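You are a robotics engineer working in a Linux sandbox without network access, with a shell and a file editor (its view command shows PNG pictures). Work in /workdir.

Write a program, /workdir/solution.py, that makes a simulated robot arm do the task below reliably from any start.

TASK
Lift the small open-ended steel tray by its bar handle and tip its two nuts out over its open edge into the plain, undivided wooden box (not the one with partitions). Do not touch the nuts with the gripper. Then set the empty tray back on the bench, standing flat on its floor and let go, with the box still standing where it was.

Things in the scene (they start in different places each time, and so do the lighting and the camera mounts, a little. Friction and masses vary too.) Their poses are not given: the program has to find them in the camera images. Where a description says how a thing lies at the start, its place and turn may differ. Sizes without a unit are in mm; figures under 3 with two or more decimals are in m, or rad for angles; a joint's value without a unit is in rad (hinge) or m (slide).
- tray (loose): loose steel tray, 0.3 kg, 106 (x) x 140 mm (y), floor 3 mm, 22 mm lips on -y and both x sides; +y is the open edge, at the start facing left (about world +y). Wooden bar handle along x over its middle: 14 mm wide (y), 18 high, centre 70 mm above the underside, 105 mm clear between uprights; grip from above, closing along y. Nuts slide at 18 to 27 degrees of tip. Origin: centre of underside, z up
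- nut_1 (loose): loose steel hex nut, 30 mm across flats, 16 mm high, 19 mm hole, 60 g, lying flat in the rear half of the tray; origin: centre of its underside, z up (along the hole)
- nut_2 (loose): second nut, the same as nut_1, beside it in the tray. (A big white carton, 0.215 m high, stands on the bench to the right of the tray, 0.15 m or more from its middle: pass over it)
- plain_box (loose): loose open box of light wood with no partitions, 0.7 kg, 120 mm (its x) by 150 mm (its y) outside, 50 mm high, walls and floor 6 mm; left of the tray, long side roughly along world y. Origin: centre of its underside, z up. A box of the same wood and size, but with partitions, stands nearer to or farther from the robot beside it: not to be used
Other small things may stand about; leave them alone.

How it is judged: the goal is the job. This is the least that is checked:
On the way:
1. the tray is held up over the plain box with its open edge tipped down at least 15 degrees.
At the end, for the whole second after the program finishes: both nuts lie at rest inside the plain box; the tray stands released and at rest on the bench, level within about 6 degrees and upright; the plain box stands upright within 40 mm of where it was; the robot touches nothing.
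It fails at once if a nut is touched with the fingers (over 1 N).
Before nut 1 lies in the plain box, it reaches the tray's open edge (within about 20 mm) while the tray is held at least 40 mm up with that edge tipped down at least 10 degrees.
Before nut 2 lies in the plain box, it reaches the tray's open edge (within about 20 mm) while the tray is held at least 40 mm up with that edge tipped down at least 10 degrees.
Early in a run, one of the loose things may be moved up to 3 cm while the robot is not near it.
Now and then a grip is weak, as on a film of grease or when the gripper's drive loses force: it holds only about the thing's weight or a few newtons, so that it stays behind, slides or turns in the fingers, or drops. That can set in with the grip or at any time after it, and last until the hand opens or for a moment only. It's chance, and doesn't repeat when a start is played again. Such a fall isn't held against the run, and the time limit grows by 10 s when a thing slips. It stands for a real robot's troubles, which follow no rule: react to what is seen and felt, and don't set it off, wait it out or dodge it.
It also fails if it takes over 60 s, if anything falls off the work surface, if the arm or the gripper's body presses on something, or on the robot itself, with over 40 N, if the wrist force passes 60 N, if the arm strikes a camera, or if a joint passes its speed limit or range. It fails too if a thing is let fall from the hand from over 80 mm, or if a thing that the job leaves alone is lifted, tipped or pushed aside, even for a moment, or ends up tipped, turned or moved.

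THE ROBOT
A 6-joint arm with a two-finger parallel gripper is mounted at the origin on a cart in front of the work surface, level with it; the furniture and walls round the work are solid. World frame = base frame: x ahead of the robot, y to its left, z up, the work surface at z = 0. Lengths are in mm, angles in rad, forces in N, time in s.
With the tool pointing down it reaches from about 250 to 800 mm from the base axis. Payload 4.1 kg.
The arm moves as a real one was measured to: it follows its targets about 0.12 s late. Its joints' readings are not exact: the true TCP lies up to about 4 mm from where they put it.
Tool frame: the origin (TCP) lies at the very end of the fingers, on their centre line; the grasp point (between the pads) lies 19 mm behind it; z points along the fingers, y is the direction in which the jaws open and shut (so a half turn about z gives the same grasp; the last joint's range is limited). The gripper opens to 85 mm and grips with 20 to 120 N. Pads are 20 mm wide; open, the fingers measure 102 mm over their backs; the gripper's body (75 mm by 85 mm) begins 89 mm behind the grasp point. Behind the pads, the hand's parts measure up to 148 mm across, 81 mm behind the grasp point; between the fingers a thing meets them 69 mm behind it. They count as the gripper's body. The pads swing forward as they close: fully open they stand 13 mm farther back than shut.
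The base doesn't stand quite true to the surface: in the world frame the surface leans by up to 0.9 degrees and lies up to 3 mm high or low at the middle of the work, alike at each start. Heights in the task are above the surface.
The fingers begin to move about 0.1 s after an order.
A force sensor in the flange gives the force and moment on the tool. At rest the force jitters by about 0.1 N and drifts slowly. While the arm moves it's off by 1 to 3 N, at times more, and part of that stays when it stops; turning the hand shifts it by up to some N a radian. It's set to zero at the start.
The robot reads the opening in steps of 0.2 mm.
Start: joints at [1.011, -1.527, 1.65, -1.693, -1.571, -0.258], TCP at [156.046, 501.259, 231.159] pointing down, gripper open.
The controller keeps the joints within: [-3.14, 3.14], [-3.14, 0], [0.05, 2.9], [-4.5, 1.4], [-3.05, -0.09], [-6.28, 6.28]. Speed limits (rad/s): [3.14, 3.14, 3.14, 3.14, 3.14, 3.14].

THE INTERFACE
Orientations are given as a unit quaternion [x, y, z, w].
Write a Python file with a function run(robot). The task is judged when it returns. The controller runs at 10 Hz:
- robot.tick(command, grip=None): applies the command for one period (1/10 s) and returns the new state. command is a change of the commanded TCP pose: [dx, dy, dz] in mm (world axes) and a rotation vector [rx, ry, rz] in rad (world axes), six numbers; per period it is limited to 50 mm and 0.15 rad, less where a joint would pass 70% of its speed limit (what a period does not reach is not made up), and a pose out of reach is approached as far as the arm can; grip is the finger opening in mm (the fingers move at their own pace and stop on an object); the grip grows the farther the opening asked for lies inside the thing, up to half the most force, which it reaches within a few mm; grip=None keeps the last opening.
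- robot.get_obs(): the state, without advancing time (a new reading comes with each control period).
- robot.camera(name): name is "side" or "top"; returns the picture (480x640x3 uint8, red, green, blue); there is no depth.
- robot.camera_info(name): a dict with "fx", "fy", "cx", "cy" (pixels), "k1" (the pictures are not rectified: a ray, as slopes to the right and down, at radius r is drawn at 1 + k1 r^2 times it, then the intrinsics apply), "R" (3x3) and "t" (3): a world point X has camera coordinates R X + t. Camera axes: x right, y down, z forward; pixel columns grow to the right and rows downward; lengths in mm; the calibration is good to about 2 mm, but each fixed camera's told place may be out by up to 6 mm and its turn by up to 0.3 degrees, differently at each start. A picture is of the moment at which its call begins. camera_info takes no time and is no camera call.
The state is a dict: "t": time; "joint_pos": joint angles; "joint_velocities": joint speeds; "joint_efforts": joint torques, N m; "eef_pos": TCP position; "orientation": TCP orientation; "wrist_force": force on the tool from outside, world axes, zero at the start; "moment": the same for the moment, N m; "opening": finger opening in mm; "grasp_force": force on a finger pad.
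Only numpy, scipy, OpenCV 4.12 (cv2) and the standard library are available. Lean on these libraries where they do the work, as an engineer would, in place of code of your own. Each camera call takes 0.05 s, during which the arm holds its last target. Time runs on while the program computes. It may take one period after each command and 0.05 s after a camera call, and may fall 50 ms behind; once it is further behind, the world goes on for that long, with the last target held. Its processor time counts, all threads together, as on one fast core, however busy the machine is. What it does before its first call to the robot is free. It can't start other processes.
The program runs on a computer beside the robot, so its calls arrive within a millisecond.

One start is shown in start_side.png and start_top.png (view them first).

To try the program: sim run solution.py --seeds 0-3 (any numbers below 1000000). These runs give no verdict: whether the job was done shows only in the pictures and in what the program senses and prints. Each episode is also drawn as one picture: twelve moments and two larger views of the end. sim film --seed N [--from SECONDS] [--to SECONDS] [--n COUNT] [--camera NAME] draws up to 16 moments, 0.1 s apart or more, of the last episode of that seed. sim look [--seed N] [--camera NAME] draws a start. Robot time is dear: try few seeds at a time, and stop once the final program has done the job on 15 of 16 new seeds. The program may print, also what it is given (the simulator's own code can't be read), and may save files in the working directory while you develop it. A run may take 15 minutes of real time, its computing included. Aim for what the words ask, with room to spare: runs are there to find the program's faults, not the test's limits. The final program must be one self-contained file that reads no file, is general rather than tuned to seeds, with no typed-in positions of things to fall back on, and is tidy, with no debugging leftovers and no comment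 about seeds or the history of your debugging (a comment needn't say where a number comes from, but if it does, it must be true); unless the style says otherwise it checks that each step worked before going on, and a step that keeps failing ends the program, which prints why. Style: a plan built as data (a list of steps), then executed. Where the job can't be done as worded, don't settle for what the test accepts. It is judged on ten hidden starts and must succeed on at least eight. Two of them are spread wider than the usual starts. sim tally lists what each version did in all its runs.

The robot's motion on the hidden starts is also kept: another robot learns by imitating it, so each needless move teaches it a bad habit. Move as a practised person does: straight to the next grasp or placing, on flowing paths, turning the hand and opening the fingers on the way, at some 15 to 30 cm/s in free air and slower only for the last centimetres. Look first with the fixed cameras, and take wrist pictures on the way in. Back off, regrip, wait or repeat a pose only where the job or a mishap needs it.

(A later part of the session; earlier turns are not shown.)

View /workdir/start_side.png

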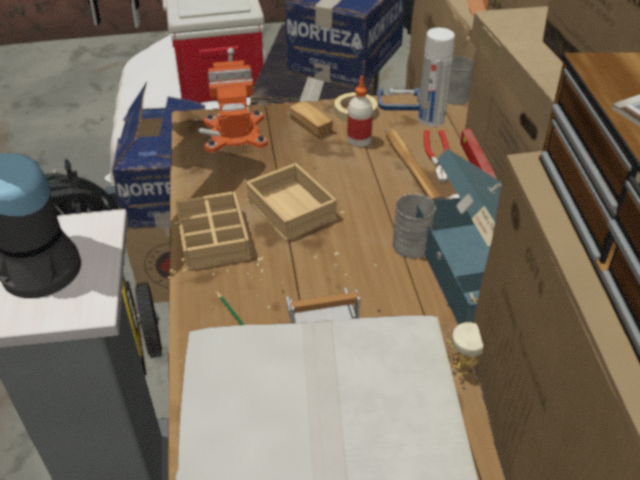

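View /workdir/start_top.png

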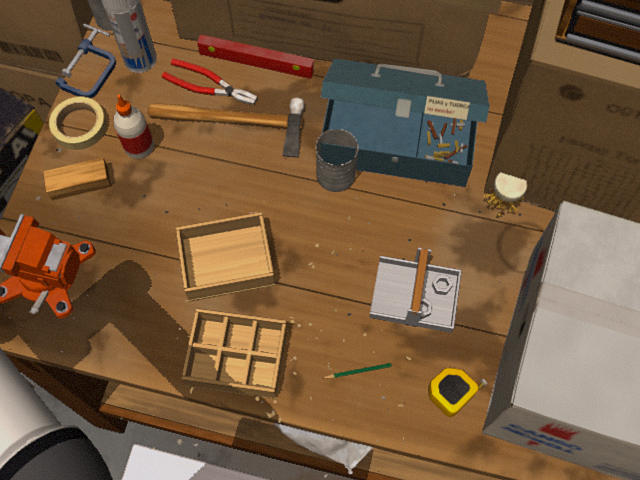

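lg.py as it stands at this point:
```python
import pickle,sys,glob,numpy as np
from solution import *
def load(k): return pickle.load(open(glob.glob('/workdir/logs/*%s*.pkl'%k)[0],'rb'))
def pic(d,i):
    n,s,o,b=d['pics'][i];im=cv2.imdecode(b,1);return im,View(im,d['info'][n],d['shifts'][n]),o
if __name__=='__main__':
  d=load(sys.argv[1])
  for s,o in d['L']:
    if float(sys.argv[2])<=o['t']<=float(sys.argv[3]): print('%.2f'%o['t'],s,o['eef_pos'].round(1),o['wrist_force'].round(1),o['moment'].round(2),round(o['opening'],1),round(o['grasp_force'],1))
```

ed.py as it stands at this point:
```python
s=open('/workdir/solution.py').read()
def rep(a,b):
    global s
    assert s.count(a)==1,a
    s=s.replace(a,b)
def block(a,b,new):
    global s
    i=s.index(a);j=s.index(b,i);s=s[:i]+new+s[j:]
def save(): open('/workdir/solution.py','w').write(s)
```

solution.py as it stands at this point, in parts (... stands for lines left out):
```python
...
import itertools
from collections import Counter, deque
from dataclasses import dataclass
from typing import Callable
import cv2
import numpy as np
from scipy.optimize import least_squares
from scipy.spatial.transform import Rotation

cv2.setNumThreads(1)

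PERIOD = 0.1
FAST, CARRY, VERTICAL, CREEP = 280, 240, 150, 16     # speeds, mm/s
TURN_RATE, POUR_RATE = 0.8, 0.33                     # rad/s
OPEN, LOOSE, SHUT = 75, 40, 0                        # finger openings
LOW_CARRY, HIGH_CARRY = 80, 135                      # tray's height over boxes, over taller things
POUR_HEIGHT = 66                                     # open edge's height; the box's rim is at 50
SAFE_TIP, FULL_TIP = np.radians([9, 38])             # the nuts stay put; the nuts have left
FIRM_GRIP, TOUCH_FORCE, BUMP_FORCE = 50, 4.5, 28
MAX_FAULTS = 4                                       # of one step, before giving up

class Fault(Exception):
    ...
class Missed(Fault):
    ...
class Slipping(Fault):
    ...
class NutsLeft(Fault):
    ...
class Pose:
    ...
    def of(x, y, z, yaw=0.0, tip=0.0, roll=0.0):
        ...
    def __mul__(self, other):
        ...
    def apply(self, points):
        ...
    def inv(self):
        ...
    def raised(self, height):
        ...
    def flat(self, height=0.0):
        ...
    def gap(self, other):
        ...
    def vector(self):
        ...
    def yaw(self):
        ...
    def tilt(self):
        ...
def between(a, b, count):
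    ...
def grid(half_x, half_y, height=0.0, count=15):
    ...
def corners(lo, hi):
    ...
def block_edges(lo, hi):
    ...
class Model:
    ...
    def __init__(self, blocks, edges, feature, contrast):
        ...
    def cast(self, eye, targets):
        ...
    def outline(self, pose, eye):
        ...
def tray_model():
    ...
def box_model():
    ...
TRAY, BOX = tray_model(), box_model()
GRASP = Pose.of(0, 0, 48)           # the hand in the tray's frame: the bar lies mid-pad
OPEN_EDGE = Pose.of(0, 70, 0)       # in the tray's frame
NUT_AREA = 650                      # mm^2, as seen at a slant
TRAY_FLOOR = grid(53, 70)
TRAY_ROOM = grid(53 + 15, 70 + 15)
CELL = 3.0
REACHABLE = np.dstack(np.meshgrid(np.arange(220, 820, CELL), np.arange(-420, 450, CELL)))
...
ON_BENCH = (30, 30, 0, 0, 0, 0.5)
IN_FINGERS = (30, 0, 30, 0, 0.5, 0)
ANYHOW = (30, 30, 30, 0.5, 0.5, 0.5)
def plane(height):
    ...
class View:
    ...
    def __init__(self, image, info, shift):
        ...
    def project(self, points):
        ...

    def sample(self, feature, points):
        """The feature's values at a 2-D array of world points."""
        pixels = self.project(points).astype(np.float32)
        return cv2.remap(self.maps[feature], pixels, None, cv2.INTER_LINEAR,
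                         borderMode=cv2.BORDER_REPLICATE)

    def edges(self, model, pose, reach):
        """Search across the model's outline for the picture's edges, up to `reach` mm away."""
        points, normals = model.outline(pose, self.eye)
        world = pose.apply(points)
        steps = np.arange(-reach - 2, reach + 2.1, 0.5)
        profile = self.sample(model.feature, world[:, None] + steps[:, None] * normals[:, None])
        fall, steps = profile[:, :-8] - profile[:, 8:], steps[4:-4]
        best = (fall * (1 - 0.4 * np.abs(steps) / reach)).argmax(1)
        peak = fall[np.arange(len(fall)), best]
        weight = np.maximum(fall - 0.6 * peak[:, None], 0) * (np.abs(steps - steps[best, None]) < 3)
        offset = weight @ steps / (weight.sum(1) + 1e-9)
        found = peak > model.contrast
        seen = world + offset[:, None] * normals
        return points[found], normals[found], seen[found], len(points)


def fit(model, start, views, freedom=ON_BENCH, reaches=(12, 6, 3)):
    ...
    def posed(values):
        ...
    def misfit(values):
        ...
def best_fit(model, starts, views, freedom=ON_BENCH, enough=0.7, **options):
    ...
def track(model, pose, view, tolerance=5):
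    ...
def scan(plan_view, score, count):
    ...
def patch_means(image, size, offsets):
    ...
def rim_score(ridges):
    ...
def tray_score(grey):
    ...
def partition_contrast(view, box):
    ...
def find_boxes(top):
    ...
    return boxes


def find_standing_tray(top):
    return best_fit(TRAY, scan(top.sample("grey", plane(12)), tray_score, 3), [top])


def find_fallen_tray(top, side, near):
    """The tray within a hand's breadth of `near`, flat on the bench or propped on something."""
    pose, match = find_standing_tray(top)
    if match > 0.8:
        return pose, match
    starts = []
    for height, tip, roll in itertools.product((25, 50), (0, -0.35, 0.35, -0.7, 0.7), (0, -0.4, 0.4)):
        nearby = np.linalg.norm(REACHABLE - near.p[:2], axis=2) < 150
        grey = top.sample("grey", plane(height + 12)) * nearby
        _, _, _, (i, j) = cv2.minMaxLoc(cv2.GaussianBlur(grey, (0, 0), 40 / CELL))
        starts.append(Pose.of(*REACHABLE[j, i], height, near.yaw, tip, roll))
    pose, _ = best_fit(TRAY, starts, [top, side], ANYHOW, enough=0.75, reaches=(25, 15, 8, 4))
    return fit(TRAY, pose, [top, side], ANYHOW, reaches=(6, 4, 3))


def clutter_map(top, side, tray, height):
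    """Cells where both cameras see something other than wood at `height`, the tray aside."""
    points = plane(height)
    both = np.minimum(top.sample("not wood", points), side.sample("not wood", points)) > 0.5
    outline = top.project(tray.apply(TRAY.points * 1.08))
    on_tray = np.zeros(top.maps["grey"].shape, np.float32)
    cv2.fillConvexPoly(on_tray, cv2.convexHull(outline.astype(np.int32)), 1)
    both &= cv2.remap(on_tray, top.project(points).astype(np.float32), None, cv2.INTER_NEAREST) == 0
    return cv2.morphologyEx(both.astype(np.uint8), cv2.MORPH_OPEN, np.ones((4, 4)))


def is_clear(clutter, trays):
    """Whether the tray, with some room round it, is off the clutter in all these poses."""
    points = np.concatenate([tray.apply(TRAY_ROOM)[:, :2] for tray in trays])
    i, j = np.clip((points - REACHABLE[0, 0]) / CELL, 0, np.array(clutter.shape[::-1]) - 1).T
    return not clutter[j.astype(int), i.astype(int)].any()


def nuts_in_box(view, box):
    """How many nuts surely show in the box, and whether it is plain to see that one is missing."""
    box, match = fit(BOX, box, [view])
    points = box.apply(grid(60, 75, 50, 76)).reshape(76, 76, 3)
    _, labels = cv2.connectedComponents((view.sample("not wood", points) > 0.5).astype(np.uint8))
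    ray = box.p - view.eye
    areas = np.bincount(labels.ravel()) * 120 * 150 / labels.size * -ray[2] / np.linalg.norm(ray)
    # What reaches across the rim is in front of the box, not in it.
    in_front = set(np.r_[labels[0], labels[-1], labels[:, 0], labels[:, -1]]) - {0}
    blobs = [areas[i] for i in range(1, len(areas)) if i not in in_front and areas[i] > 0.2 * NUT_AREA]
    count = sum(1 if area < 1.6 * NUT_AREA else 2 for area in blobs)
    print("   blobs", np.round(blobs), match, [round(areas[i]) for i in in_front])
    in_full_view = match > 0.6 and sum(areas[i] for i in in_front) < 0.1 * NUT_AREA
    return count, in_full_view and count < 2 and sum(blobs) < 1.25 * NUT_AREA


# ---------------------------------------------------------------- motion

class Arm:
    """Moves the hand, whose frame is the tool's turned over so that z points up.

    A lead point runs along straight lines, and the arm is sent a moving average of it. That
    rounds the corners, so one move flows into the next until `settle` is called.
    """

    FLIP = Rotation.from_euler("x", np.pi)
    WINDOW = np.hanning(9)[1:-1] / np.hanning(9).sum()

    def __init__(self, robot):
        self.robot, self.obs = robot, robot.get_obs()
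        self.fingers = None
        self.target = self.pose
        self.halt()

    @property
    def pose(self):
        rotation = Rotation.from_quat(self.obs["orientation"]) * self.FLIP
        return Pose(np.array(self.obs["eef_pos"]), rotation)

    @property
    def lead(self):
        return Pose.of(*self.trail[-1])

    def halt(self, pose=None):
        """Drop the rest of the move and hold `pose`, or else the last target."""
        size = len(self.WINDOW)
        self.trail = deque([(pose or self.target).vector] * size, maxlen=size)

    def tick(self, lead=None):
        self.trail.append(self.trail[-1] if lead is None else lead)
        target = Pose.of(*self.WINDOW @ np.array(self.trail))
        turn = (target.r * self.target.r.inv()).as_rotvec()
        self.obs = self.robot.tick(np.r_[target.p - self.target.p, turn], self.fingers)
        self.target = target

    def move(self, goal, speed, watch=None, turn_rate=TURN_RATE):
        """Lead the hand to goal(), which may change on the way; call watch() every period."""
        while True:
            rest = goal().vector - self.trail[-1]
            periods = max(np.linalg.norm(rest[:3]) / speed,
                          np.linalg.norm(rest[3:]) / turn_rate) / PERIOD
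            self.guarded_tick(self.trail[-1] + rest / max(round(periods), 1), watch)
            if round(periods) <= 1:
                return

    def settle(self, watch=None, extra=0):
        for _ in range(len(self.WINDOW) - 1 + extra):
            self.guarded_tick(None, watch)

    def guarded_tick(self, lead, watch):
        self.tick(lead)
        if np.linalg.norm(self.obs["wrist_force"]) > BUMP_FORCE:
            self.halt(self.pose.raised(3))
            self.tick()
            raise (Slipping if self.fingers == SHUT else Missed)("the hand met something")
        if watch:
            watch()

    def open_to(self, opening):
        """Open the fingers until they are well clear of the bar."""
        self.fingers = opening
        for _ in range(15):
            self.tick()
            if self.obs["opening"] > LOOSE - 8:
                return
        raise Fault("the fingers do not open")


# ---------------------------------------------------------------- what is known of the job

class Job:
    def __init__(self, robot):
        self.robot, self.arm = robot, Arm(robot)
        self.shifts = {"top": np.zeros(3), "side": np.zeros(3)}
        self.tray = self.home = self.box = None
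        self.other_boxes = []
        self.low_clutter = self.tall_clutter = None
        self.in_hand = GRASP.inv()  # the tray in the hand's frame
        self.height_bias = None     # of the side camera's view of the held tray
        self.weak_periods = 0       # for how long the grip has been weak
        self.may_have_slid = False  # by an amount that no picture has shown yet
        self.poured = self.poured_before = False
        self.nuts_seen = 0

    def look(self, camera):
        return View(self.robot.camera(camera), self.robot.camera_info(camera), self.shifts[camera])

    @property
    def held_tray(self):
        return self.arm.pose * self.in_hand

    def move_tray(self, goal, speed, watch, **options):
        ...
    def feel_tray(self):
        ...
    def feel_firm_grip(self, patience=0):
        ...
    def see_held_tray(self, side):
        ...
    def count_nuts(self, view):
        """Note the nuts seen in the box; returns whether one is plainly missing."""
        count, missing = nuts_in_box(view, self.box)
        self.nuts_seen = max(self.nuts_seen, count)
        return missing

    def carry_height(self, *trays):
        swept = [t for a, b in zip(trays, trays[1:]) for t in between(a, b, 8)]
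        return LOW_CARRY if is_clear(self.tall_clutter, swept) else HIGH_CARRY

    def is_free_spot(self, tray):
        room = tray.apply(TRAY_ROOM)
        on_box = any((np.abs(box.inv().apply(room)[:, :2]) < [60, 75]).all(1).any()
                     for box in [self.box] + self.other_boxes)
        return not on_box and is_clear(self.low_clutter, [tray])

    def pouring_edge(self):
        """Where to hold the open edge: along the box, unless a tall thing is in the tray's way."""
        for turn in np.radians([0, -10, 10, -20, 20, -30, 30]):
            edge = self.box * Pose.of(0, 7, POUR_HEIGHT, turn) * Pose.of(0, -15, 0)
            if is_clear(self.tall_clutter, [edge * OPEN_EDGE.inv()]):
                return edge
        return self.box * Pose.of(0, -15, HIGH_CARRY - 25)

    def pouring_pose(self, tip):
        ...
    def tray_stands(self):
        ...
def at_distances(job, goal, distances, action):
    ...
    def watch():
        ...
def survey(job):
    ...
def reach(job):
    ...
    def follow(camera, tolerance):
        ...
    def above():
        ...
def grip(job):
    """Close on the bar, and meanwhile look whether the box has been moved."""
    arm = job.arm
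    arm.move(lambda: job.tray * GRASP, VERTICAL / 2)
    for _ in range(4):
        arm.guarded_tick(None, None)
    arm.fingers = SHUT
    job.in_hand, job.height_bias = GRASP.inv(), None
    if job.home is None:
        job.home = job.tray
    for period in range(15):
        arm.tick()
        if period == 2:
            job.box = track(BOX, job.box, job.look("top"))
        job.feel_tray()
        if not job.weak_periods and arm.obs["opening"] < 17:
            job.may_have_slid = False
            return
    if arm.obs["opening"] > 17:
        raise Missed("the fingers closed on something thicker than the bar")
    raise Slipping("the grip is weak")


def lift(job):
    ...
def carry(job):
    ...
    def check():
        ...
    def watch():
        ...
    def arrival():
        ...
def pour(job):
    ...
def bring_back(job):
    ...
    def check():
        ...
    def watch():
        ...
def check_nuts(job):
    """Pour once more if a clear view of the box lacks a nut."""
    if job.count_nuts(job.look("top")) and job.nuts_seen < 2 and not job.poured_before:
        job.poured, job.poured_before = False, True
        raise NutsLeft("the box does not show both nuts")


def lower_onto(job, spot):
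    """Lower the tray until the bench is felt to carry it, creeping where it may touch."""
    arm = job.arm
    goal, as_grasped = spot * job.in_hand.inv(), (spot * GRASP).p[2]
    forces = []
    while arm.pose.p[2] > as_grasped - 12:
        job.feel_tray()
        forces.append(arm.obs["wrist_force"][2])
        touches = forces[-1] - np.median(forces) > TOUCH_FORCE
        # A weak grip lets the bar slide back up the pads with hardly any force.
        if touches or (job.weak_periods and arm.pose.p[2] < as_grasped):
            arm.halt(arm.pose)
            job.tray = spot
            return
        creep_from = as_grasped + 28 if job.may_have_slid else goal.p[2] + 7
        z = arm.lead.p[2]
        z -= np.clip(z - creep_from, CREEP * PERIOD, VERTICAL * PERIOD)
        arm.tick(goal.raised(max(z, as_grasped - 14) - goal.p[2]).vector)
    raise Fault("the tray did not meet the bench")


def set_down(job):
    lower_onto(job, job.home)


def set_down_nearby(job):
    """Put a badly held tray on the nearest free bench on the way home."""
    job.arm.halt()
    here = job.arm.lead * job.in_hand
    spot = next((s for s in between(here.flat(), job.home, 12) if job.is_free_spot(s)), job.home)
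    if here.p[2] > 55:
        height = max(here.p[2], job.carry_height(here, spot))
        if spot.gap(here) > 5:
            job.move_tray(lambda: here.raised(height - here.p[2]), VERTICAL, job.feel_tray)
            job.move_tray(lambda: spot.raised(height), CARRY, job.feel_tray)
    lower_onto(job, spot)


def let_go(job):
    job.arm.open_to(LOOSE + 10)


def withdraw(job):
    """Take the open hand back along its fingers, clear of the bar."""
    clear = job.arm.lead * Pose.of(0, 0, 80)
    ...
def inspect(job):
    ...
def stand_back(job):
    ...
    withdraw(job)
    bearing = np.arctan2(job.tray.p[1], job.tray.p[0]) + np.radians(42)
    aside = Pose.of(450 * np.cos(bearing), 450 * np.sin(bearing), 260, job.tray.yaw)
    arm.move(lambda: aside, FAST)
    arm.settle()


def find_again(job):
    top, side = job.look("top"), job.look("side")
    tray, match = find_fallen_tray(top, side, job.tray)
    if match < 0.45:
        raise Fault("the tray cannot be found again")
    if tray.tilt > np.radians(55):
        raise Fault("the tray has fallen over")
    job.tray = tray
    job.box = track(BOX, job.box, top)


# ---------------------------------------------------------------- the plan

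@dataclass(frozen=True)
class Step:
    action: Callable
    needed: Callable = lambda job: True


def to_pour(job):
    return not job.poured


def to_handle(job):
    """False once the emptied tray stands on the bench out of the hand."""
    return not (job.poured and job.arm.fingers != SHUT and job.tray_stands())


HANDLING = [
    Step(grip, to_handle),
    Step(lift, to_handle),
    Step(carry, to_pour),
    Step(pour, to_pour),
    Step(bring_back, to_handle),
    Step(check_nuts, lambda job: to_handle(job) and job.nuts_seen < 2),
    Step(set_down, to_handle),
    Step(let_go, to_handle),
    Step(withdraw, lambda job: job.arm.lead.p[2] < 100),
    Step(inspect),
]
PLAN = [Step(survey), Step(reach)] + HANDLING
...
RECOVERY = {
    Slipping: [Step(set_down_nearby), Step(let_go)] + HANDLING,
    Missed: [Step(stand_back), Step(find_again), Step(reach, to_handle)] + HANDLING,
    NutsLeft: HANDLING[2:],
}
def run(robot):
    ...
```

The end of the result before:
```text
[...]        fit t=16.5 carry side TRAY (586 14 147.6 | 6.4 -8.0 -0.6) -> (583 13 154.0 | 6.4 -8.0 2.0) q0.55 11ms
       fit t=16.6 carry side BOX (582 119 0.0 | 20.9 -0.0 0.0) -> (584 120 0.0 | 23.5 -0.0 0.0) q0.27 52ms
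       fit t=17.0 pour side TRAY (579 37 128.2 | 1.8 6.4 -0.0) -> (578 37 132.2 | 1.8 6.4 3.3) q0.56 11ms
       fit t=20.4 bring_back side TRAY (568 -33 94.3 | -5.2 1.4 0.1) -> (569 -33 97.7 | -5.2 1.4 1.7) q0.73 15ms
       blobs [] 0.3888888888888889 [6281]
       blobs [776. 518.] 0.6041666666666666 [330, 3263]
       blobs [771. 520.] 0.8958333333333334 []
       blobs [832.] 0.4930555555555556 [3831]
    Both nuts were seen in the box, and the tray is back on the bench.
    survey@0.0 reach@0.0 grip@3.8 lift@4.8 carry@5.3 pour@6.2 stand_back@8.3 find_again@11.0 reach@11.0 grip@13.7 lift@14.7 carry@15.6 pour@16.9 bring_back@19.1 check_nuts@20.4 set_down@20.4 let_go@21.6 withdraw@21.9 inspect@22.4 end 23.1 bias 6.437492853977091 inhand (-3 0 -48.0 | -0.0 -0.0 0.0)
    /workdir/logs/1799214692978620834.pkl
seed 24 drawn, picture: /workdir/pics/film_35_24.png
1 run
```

```bash
cd /workdir; sim film --seed 23 --from 7 --to 17.5 --n 16 --camera side; sim film --seed 24 --from 7.8 --to 19 --n 16 --camera side; python3 lg.py 575720360 12.8 16.2;  python3 lg.py 978620834 13.6 15.8
```

View /workdir/pics/part_3_23.png

View /workdir/pics/part_4_24.png

```text
picture: /workdir/pics/part_3_23.png
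picture: /workdir/pics/part_4_24.png
12.84 reach [518.7 -46.2 151.3] [-2.1 -4.5 -1.8] [-1.1   0.18 -0.01] 75.0 0.0
12.94 reach [527.6 -58.3 142.7] [-1.9 -4.6 -2.3] [-1.18  0.2  -0.03] 75.0 0.0
13.04 reach [534.  -62.6 133.5] [-3.3 -3.8 -3.1] [-1.18  0.19 -0.03] 75.0 0.0
13.14 grip [538.3 -60.  123.7] [-3.  -4.4 -2.2] [-1.12  0.2  -0.01] 75.0 0.0
13.24 grip [541.2 -53.2 113.9] [-3.  -4.2 -2.2] [-1.1   0.22 -0.01] 75.0 0.0
13.34 grip [543.3 -45.2 104.5] [-2.3 -4.1 -0.4] [-1.05  0.22  0.01] 75.0 0.0
13.44 grip [545.  -38.1  96.6] [-3.2 -3.4 -3.1] [-1.08  0.21  0.02] 75.0 0.0
13.54 grip [546.2 -32.9  90.7] [-1.8 -3.4 -2.4] [-1.07  0.23  0.02] 75.0 0.0
13.64 grip [547.  -29.7  87.2] [-2.2 -3.9 -3.3] [-1.07  0.22  0.  ] 75.0 0.0
13.74 grip [547.3 -28.2  85.5] [-2.5 -3.2 -3.4] [-1.08  0.22  0.01] 61.6 0.0
13.84 grip [547.5 -27.8  85. ] [-2.5 -4.  -2.9] [-1.07  0.23  0.  ] 46.7 0.0
14.04 grip [547.5 -27.7  84.9] [-2.3  0.5  7.3] [ 1.6  -0.15  0.23] 16.6 4.1
14.14 grip [547.8 -27.5  85.3] [-3.2 -1.8  3.7] [ 0.56 -0.    0.2 ] 11.0 60.4
14.24 lift [547.8 -27.5  85.4] [-2.5 -1.7  1.6] [ 0.17 -0.02  0.11] 11.0 60.3
14.34 lift [547.5 -27.6  85.8] [-2.7 -3.4 -7. ] [-2.01  0.36 -0.03] 11.0 59.8
14.44 lift [547.2 -27.6  88.1] [-2.5 -3.6 -7.9] [-2.1   0.47  0.  ] 11.0 59.8
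14.54 lift [547.2 -27.6  93.8] [-2.4 -4.  -8.1] [-2.11  0.48 -0.01] 11.0 59.8
14.64 lift [547.2 -27.7 103.1] [-3.4 -2.9 -7. ] [-2.11  0.46  0.01] 11.0 59.8
14.74 carry [547.3 -27.7 115.5] [-3.9 -3.7 -8.2] [-2.09  0.44  0.02] 11.0 59.8
14.84 carry [547.4 -27.6 129.2] [-2.4 -3.7 -7.6] [-2.06  0.43  0.  ] 11.0 59.8
14.94 carry [547.6 -27.1 141.4] [-2.2 -4.3 -6.7] [-1.98  0.43 -0.02] 11.0 59.8
15.04 carry [547.9 -25.8 150. ] [-2.8 -4.9 -6.7] [-1.91  0.42 -0.  ] 11.0 59.8
15.14 carry [548.4 -23.6 154.2] [-2.2 -3.6 -6.2] [-1.81  0.39 -0.01] 11.0 59.8
15.24 carry [549.  -20.5 154.6] [-2.6 -4.5 -6.5] [-1.63  0.34  0.  ] 11.0 59.7
15.34 carry [549.7 -17.  152.5] [-2.7 -4.  -5.5] [-1.42  0.27  0.03] 11.0 59.7
15.44 carry [550.6 -13.4 149.5] [-4.  -4.3 -4.5] [-1.2   0.24  0.03] 11.0 59.7
15.54 carry [551.6  -9.8 146.3] [-2.7 -3.7 -5.5] [-0.98  0.18  0.04] 11.0 59.7
15.64 carry [552.6  -6.2 143. ] [-2.5 -4.3 -5.7] [-0.73  0.12  0.04] 11.0 59.7
15.74 carry [553.5  -2.7 139.7] [-4.  -5.2 -4.3] [-0.47  0.05  0.05] 11.0 59.7
15.84 carry [554.5   0.9 136.6] [-2.1 -5.3 -3.5] [-0.2   0.01  0.02] 11.0 59.6
15.99 pour [555.8   5.1 133.2] [-2.9 -4.8 -5.7] [-0.07 -0.01  0.03] 11.0 59.7
16.09 pour [556.5   7.7 130.8] [-2.1 -6.1 -4.5] [ 0.24 -0.09  0.02] 11.0 59.6
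16.19 pour [557.3  10.7 128.9] [-2.6 -3.8 -4.2] [ 0.48 -0.14  0.06] 11.0 59.6
13.69 reach [591.6 -51.6 135.3] [ 0.4  0.5 -0.3] [-0.78 -0.15 -0.05] 75.0 0.0
13.79 grip [594.2 -51.4 123.8] [ 1.1 -0.5  2.5] [-0.76 -0.09 -0.02] 75.0 0.0
13.89 grip [594.5 -47.7 111.8] [0.5 0.3 1.7] [-0.72 -0.1  -0.04] 75.0 0.0
13.99 grip [594.  -42.8 100.3] [0.3 0.6 0.5] [-0.7  -0.08 -0.04] 75.0 0.0
14.09 grip [593.4 -38.4  90.4] [0.  1.7 0.5] [-0.7  -0.08 -0.04] 75.0 0.0
14.19 grip [592.9 -35.1  83.2] [1.4 1.3 0.3] [-0.7  -0.08 -0.05] 75.0 0.0
14.29 grip [592.6 -33.2  78.8] [ 1.   2.5 -0.1] [-0.7  -0.1  -0.05] 75.0 0.0
14.39 grip [592.5 -32.3  76.8] [0.9 1.9 1.3] [-0.7  -0.06 -0.06] 61.6 0.0
14.49 grip [592.5 -32.   76.1] [1.2 1.4 0.7] [-0.7  -0.07 -0.05] 46.7 0.0
14.64 grip [592.5 -31.9  76. ] [1.  1.1 0.9] [-0.7  -0.07 -0.04] 24.0 0.0
14.74 grip [592.5 -32.   75.9] [0.6 0.7 0.7] [-0.75 -0.27 -0.07] 11.2 61.0
14.84 lift [592.6 -32.   76.1] [ 1.   0.9 -0.5] [-0.9  -0.34 -0.1 ] 11.2 60.7
14.94 lift [592.4 -32.   76.6] [ 0.8  1.2 -2.8] [-1.12 -0.12 -0.04] 11.2 60.5
15.04 lift [592.3 -31.9  79. ] [ 0.4  1.6 -3.4] [-1.13 -0.15 -0.04] 11.2 60.5
15.14 lift [592.3 -31.9  84.4] [ 1.2  1.2 -2.9] [-1.14 -0.14 -0.07] 11.2 60.5
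15.24 lift [592.3 -31.9  93.2] [ 0.8  1.1 -2.9] [-1.13 -0.15 -0.06] 11.2 60.5
15.34 lift [592.4 -32.  105. ] [ 1.   0.7 -3.1] [-1.12 -0.16 -0.02] 11.2 60.5
15.44 lift [592.4 -32.  118.8] [ 1.   1.6 -2.6] [-1.11 -0.14 -0.03] 11.2 60.5
15.54 lift [592.5 -32.  133.4] [ 0.7  1.1 -2. ] [-1.1  -0.14 -0.03] 11.2 60.5
15.64 lift [592.5 -32.  148.1] [ 1.3  0.5 -3.1] [-1.1  -0.16 -0.03] 11.2 60.5
15.74 carry [592.5 -32.  162.7] [ 0.9  0.6 -2.7] [-1.11 -0.15 -0.03] 11.2 60.5
```

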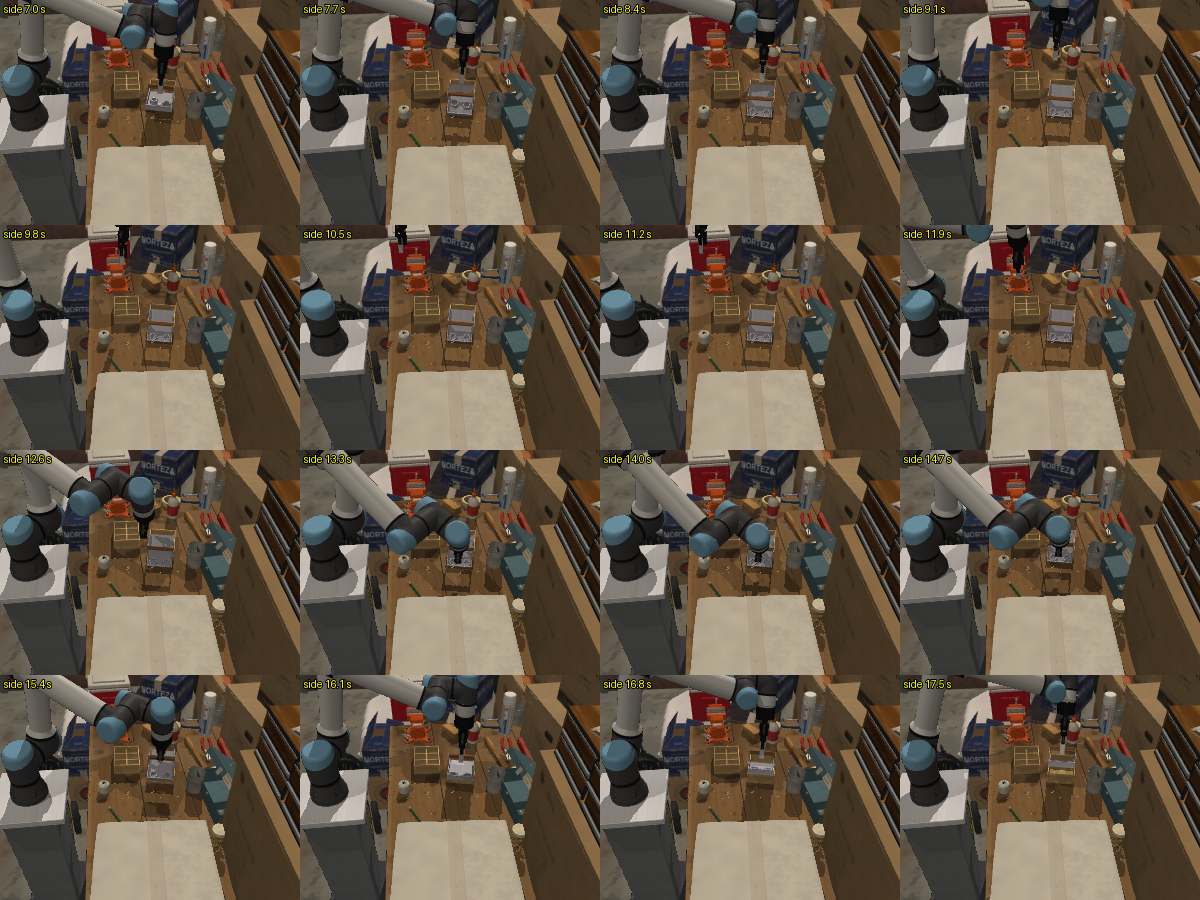

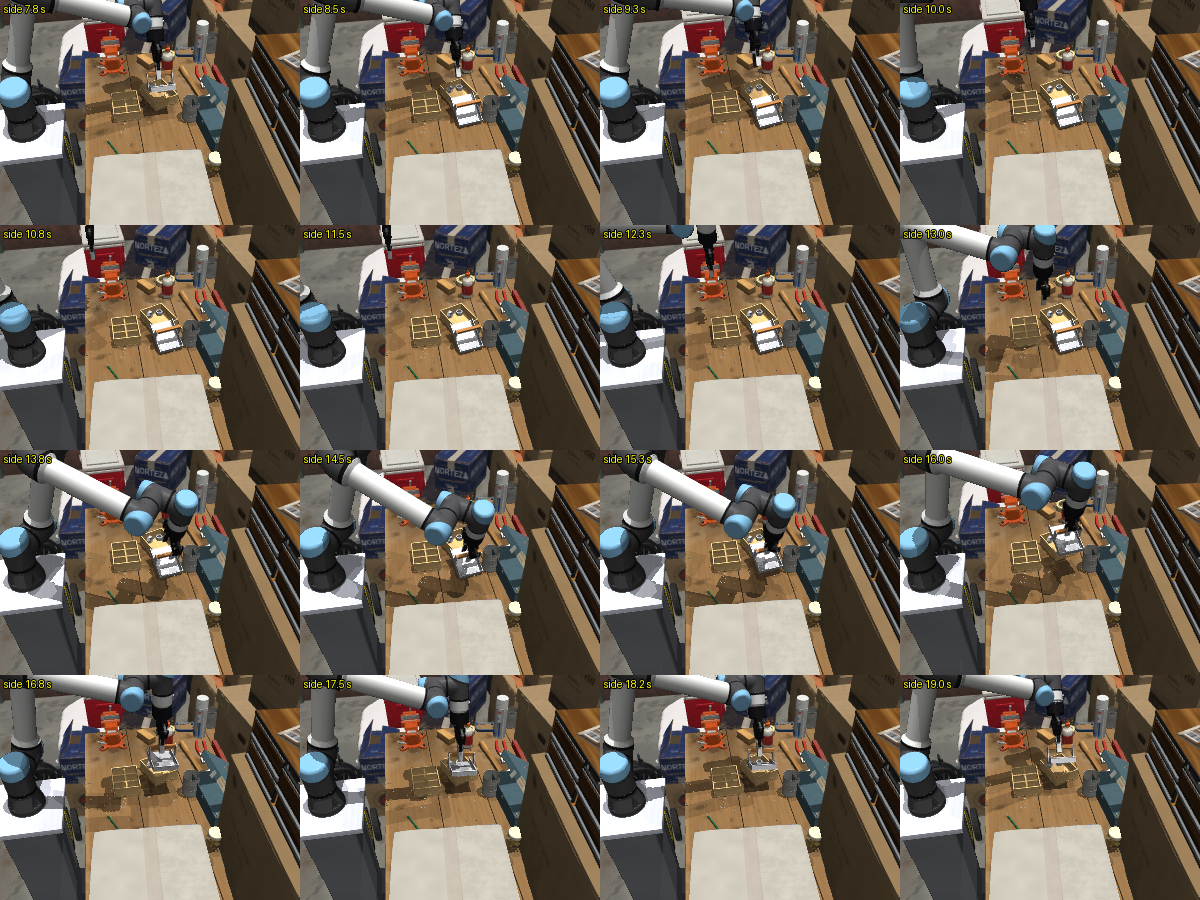

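```bash
cd /workdir; python3 - <<'E'
from ed import *
rep("OPEN, LOOSE, SHUT = 75, 40, 0 ","OPEN, LOOSE, SHUT = 85, 50, 0 ")
rep('self.obs["opening"] > LOOSE - 8','self.obs["opening"] > 30')
rep("open_to(LOOSE + 10)","open_to(LOOSE)")
rep('''    def edges(self, model''','''    def hidden_by(self, tray, points):
        """Which of a 2-D array of world points lie within the tray's outline in the picture."""
        outline = self.project(tray.apply(TRAY.points * 1.08)).astype(np.int32)
        mask = np.zeros(self.maps["grey"].shape, np.uint8)
        cv2.fillConvexPoly(mask, cv2.convexHull(outline), 1)
        return cv2.remap(mask, self.project(points).astype(np.float32), None, cv2.INTER_NEAREST) > 0

    def edges(self, model''')
block("    outline = top.project(tray","    return cv2.morphologyEx(both",'''    both &= ~top.hidden_by(tray, points)
''')
block("def nuts_in_box","# ------",'''def nuts_in_box(view, box, tray):
    """How many nuts surely show in the box, and whether it is plain to see that one is missing."""
    box, match = fit(BOX, box, [view])
    points = box.apply(grid(60, 75, 50, 76)).reshape(76, 76, 3)
    covered = view.hidden_by(tray, points)
    steel = (view.sample("not wood", points) > 0.5) | covered
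    _, labels = cv2.connectedComponents(steel.astype(np.uint8))
    ray = box.p - view.eye
    areas = np.bincount(labels.ravel()) * 120 * 150 / labels.size * -ray[2] / np.linalg.norm(ray)
    # What reaches across the rim is in front of the box, not in it.
    in_front = set(np.r_[labels[0], labels[-1], labels[:, 0], labels[:, -1], labels[covered]]) - {0}
    blobs = [area / NUT_AREA for i, area in enumerate(areas)
             if i and i not in in_front and area > 0.3 * NUT_AREA]
    count = sum(1 if size < 1.6 else 2 for size in blobs)
    in_full_view = match > 0.6 and sum(areas[i] for i in in_front) < 0.1 * NUT_AREA
    return count, in_full_view and count < 2 and sum(blobs) < 1.25


''')
rep("nuts_in_box(view, self.box)","nuts_in_box(view, self.box, self.held_tray if self.holding else self.tray)")
rep('''    @property
    def held_tray''','''    @property
    def holding(self):
        return self.arm.fingers == SHUT

    @property
    def held_tray''')
rep("job.poured and job.arm.fingers != SHUT and","job.poured and not job.holding and")
block("def find_fallen_tray","def clutter_map",'''def find_propped_tray(top, side, near):
    """The tray within a hand's breadth of `near`, at whatever height and slant it has landed."""
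    nearby = np.linalg.norm(REACHABLE - near.p[:2], axis=2) < 150
    starts = []
    for height in (25, 50):
        grey = top.sample("grey", plane(height + 12)) * nearby
        _, _, _, (i, j) = cv2.minMaxLoc(cv2.GaussianBlur(grey, (0, 0), 40 / CELL))
        starts += [Pose.of(*REACHABLE[j, i], height, near.yaw, tip, roll)
                   for tip in (0, -0.35, 0.35, -0.7, 0.7) for roll in (0, -0.4, 0.4)]
    pose, _ = best_fit(TRAY, starts, [top, side], ANYHOW, enough=0.75, reaches=(25, 15, 8, 4))
    return fit(TRAY, pose, [top, side], ANYHOW, reaches=(6, 4, 3))


''')
block("    def is_free_spot","    def pouring_edge",'''    def over_a_box(self, points):
        return any((np.abs(box.inv().apply(points)[:, :2]) < [60, 75]).all(1).any()
                   for box in [self.box] + self.other_boxes)

    def is_free_spot(self, tray):
        return not self.over_a_box(tray.apply(TRAY_ROOM)) and is_clear(self.low_clutter, [tray])

''')
rep("Pose.of(0, 7, POUR_HEIGHT, turn) * Pose.of(0, -15, 0)","Pose.of(0, 14, POUR_HEIGHT, turn) * Pose.of(0, -22, 0)")
block("    for period in range(15):\n        arm.tick()\n        if period == 2","def lift",'''    periods_on_bar = 0
    for period in range(15):
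        arm.tick()
        if period == 2:
            job.box = track(BOX, job.box, job.look("top"))
        job.feel_tray()
        periods_on_bar += arm.obs["opening"] < 17
        if periods_on_bar and not job.weak_periods:
            job.may_have_slid = False
            return
        if periods_on_bar == 3:
            raise Slipping("the grip is weak")
    raise Missed("the fingers closed on something thicker than the bar")


''')
block("def lower_onto","def set_down(",'''def lower_onto(job, spot):
    """Lower the tray until the bench is felt to carry it, creeping where it may touch."""
    arm = job.arm
    goal, as_grasped = spot * job.in_hand.inv(), (spot * GRASP).p[2]
    forces = []
    while arm.pose.p[2] > as_grasped - 12:
        job.feel_tray()
        forces.append(arm.obs["wrist_force"][2])
        creep_from = as_grasped + 28 if job.may_have_slid else goal.p[2] + 7
        may_touch = arm.pose.p[2] < creep_from + 8
        touches = may_touch and forces[-1] - np.median(forces) > TOUCH_FORCE
        # A weak grip lets the bar slide back up the pads with hardly any force.
        if touches or (job.weak_periods and arm.pose.p[2] < as_grasped):
            arm.halt(arm.pose)
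            job.tray = spot
            return
        z = arm.lead.p[2]
        z -= np.clip(z - creep_from, CREEP * PERIOD, VERTICAL * PERIOD)
        lead = goal.raised(max(z, as_grasped - 14) - goal.p[2]).vector
        if may_touch:
            arm.tick(lead)
        else:
            arm.guarded_tick(lead)
    raise Fault("the tray did not meet the bench")


''')
rep("def guarded_tick(self, lead, watch):","def guarded_tick(self, lead=None, watch=None):")
rep("arm.guarded_tick(None, None)","arm.guarded_tick()")
rep('''    def settle(self, watch=None, extra=0):
        for _ in range(len(self.WINDOW) - 1 + extra):''','''    def settle(self, watch=None):
        for _ in range(len(self.WINDOW) - 1):''')
block("def set_down_nearby","def let_go",'''def set_down_nearby(job):
    """Put a badly held tray back where it was, or else on the nearest free bench towards home."""
    job.arm.halt()
    here = job.arm.lead * job.in_hand
    spot = job.tray
    if here.gap(spot) > 15:
        spot = next(filter(job.is_free_spot, between(here.flat(), job.home, 12)), job.home)
        if here.gap(spot) > 5:
            height = max(here.p[2], job.carry_height(here, spot))
            job.move_tray(lambda: here.raised(height - here.p[2]), VERTICAL, job.feel_tray)
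            job.move_tray(lambda: spot.raised(height), CARRY, job.feel_tray)
    lower_onto(job, spot)


''')
block("def find_again","# ------",'''def find_again(job):
    """See how the tray has landed, and whether the nuts are already in the box."""
    top, side = job.look("top"), job.look("side")
    job.box = track(BOX, job.box, top)
    tray, match = find_standing_tray(top)
    if match < 0.8 or job.over_a_box(tray.apply(0.85 * TRAY_FLOOR)):
        tray, match = find_propped_tray(top, side, job.tray)
    if match < 0.45:
        raise Fault("the tray cannot be found again")
    if tray.tilt > np.radians(60):
        raise Fault("the tray has fallen over")
    job.tray = tray
    job.count_nuts(top)
    job.poured |= job.nuts_seen >= 2


''')
block("HANDLING = [","def run(",'''PICK_UP = [Step(grip, to_handle), Step(lift, to_handle)]
TIP_OUT = [Step(carry, to_pour), Step(pour, to_pour)]
PUT_BACK = [
    Step(bring_back, to_handle),
    Step(check_nuts, lambda job: to_handle(job) and job.nuts_seen < 2),
    Step(set_down, to_handle),
    Step(let_go, to_handle),
    Step(withdraw, lambda job: job.arm.lead.p[2] < 100),
    Step(inspect),
]
HANDLING = PICK_UP + TIP_OUT + PUT_BACK
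PLAN = [Step(survey), Step(reach)] + HANDLING

# What replaces the rest of the plan after each kind of fault; after any other, the step is retried.
RECOVERY = {
    Slipping: [Step(set_down_nearby), Step(let_go)] + HANDLING,
    Missed: [Step(stand_back), Step(find_again), Step(reach, to_handle)] + HANDLING,
    NutsLeft: TIP_OUT + PUT_BACK,
}


''')
save()
E
python3 - <<'E'
from lg import *
d=load('510579486');L=d['L']
print([(b[0],round(b[1]['t']-a[1]['t'],2)) for a,b in zip(L,L[1:]) if b[1]['t']-a[1]['t']>.101])
P=np.array([o['eef_pos'] for s,o in L]);T=np.array([o['t'] for s,o in L])
print((np.linalg.norm(np.diff(P,axis=0),axis=1)/np.diff(T)).round()[:66])
E
python3 mkdev.py "[('bring_back',5,18,3)]"; sim run dev.py --seeds 26 | grep -v survey.side
python3 mkdev.py "[('lift',4,14,2)]"; sim run dev.py --seeds 27 | grep -v survey.side
python3 mkdev.py "[('pour',11,18,3)]"; sim run dev.py --seeds 28 | grep -v survey.side
```

```text
[('reach', 0.15), ('reach', 0.15), ('reach', 0.22), ('grip', 0.15), ('carry', 0.2), ('reach', 0.25), ('reach', 0.15), ('reach', 0.15), ('reach', 0.15), ('grip', 0.15), ('carry', 0.2), ('pour', 0.15), ('bring_back', 0.15), ('set_down', 0.15)]
[ 14.  49. 105. 171. 229. 266. 281. 284. 285. 285. 285. 284. 285. 284.
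 284. 284. 285. 284. 220. 247. 278. 284. 285. 285. 285. 221. 247. 159.
 215. 231. 194. 151. 133. 132. 127. 108.  79.  48.  23.   7.   1.   3.
   1.   6.  25.  58.  95. 128. 142. 137. 133. 155. 192. 221. 142. 191.
 227. 234. 192.  52.  17.   5.   1.   0.   1.   8.]
seed 26: ran (17.6 s, 3.4 s of it while the program computed)
  peaks (forces smoothed over 0.04 s; joint_speed as a share of its limit): {'wrist_N': 6.4, 'joint_speed': 0.33}
  printed:
    inj ('bring_back', 5, 18, 3)
       fit t=3.6 reach side TRAY (553 -260 0.0 | 3.5 -0.0 0.0) -> (544 -244 0.0 | -3.1 -0.0 0.0) q0.18 58ms
       fit t=5.0 grip top BOX (419 49 0.0 | -12.1 -0.0 0.0) -> (419 49 0.0 | -12.2 -0.0 0.0) q0.49 60ms
       fit t=6.4 carry side TRAY (517 -202 79.3 | -0.3 2.2 0.1) -> (517 -202 86.5 | -0.3 2.2 -1.2) q0.43 37ms
       fit t=7.1 pour side TRAY (442 -86 79.6 | -8.1 6.7 0.1) -> (443 -86 82.8 | -8.1 6.7 -0.9) q0.67 13ms
    INJECT (409 -19 107.0 | -11.7 35.1 0.1)
    10.1 s, bring_back: the tray slipped out of the fingers
       fit t=12.9 find_again side TRAY (275 265 0.0 | 5.0 -0.0 0.0) -> (781 -205 0.0 | 4.0 -0.0 0.0) q0.33 43ms
       fit t=13.6 find_again side TRAY (400 -165 25.0 | -8.9 -0.0 0.0) -> (395 -175 40.0 | -9.8 45.5 -2.1) q0.48 861ms
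    12.7 s, find_again: the tray cannot be found again
       fit t=13.7 find_again side TRAY (278 268 0.0 | 5.0 -0.0 0.0) -> (781 -205 0.0 | 4.0 -0.0 0.0) q0.33 49ms
       fit t=14.3 find_again side TRAY (400 -165 25.0 | -8.9 -0.0 0.0) -> (397 -179 36.8 | -12.3 49.0 -4.6) q0.48 860ms
    12.7 s, find_again: the tray cannot be found again
       fit t=14.5 find_again side TRAY (278 268 0.0 | 5.0 -0.0 0.0) -> (781 -205 0.0 | 4.0 -0.0 0.0) q0.33 38ms
       fit t=15.2 find_again side TRAY (400 -165 25.0 | -8.9 -0.0 0.0) -> (392 -179 32.9 | 0.0 52.1 4.3) q0.48 770ms
    12.7 s, find_again: the tray cannot be found again
       fit t=15.4 find_again side TRAY (407 -174 0.0 | 70.0 -0.0 0.0) -> (781 -205 0.0 | 4.0 -0.0 0.0) q0.32 38ms
       fit t=16.1 find_again side TRAY (400 -165 25.0 | -8.9 -0.0 0.0) -> (396 -176 39.0 | -10.5 46.6 -2.7) q0.48 871ms
    12.7 s, find_again: the tray cannot be found again
    Giving up: the step 'find_again' keeps failing.
    survey@0.0 reach@0.0 grip@4.1 lift@5.2 carry@5.7 pour@7.0 bring_back@9.2 stand_back@10.1 find_again@12.7 find_again@12.7 find_again@12.7 find_again@12.7 end 16.1 bias 7.2396801993155435 inhand (1 0 -52.0 | -0.0 -0.0 0.0)
    /workdir/logs/1799214833659811218.pkl
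seed 26 drawn, picture: /workdir/pics/film_36_26.png
1 run
seed 27: ran (18.72 s, 0.27 s of it while the program computed)
  peaks (forces smoothed over 0.04 s; joint_speed as a share of its limit): {'wrist_N': 9.48, 'joint_speed': 0.31}
  printed:
    inj ('lift', 4, 14, 2)
       fit t=3.4 reach top TRAY (588 -288 0.0 | 3.1 -0.0 0.0) -> (588 -289 0.0 | 3.1 -0.0 0.0) q0.64 73ms
       fit t=3.6 reach side TRAY (588 -288 0.0 | 3.1 -0.0 0.0) -> (588 -288 0.0 | 3.1 -0.0 0.0) q0.00 14ms
    INJECT (588 -288 3.0 | 3.1 -0.1 0.1)
    5.8 s, lift: the grip has gone weak
       fit t=9.1 carry side TRAY (581 -195 79.4 | -0.7 1.9 0.1) -> (575 -195 84.9 | -0.7 1.9 -1.3) q0.69 13ms
       fit t=9.1 carry side BOX (571 213 0.0 | -14.4 -0.0 0.0) -> (570 213 0.0 | -14.1 -0.0 0.0) q0.56 61ms
       fit t=10.3 pour side TRAY (557 65 79.4 | -11.4 7.5 0.1) -> (557 66 82.3 | -11.4 7.5 -0.1) q0.53 14ms
       fit t=13.8 bring_back side TRAY (570 -42 95.6 | -6.7 0.4 0.1) -> (570 -42 99.2 | -6.7 0.4 -1.1) q0.60 12ms
    Both nuts were seen in the box, and the tray is back on the bench.
    survey@0.0 reach@0.0 grip@4.1 lift@5.2 set_down_nearby@5.8 let_go@6.2 grip@6.5 lift@7.7 carry@8.2 pour@10.2 bring_back@12.4 check_nuts@14.4 set_down@14.4 let_go@15.8 withdraw@16.1 inspect@16.6 end 17.2583 bias 5.451002383064818 inhand (-5 0 -48.0 | -0.0 -0.0 0.0)
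    /workdir/logs/1799214871147376594.pkl
seed 27 drawn, picture: /workdir/pics/film_37_27.png
1 run
seed 28: ran (23.91 s, 1.11 s of it while the program computed)
  peaks (forces smoothed over 0.04 s; joint_speed as a share of its limit): {'wrist_N': 10.52, 'joint_speed': 0.25}
  printed:
    inj ('pour', 11, 18, 3)
       fit t=3.0 reach side TRAY (494 -150 0.0 | -4.3 -0.0 0.0) -> (494 -141 0.0 | -4.2 -0.0 0.0) q0.43 47ms
       fit t=5.9 carry side TRAY (498 -84 79.3 | -3.3 2.0 0.1) -> (495 -83 89.6 | -3.3 2.0 -1.1) q0.76 14ms
       fit t=5.9 carry side BOX (512 222 0.0 | -0.1 -0.0 0.0) -> (512 223 0.0 | -0.6 -0.0 0.0) q0.52 54ms
       fit t=6.7 pour side TRAY (506 75 79.6 | -1.1 6.9 0.1) -> (507 75 86.0 | -1.1 6.9 -1.4) q0.69 11ms
    INJECT (511 149 91.0 | -0.1 21.5 0.1)
    8.2 s, pour: the tray slipped out of the fingers
       fit t=11.0 find_again side BOX (512 222 0.0 | -0.1 -0.0 0.0) -> (511 220 0.0 | -1.8 -0.0 0.0) q0.63 39ms
       fit t=11.1 find_again side TRAY (541 177 0.0 | 70.0 -0.0 0.0) -> (545 182 0.0 | 87.6 -0.0 0.0) q0.35 26ms
       fit t=11.7 find_again side TRAY (526 165 25.0 | -0.1 -0.0 0.0) -> (508 154 57.3 | -1.8 41.8 -0.5) q0.63 692ms
       fit t=14.2 grip top BOX (512 222 0.0 | -0.1 -0.0 0.0) -> (492 211 0.0 | -1.9 -0.0 0.0) q0.40 46ms
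       fit t=15.9 pour side TRAY (510 148 98.3 | -0.8 23.5 0.1) -> (513 151 90.7 | -0.8 23.5 -1.9) q0.48 41ms
       fit t=19.4 bring_back side TRAY (505 32 96.3 | -1.8 1.4 0.1) -> (502 32 96.8 | -1.8 1.4 -1.8) q0.66 11ms
    Both nuts were seen in the box, and the tray is back on the bench.
    survey@0.0 reach@0.0 grip@3.5 lift@4.6 carry@5.1 pour@6.6 stand_back@8.2 find_again@10.9 reach@10.9 grip@13.4 lift@14.6 carry@15.1 pour@15.9 bring_back@18.1 check_nuts@19.8 set_down@19.8 let_go@20.9 withdraw@21.1 inspect@21.6 end 22.35 bias -5.51790567924175 inhand (1 0 -48.0 | -0.0 -0.0 0.0)
    /workdir/logs/1799214912363817527.pkl
seed 28 drawn, picture: /workdir/pics/film_38_28.png
1 run
```

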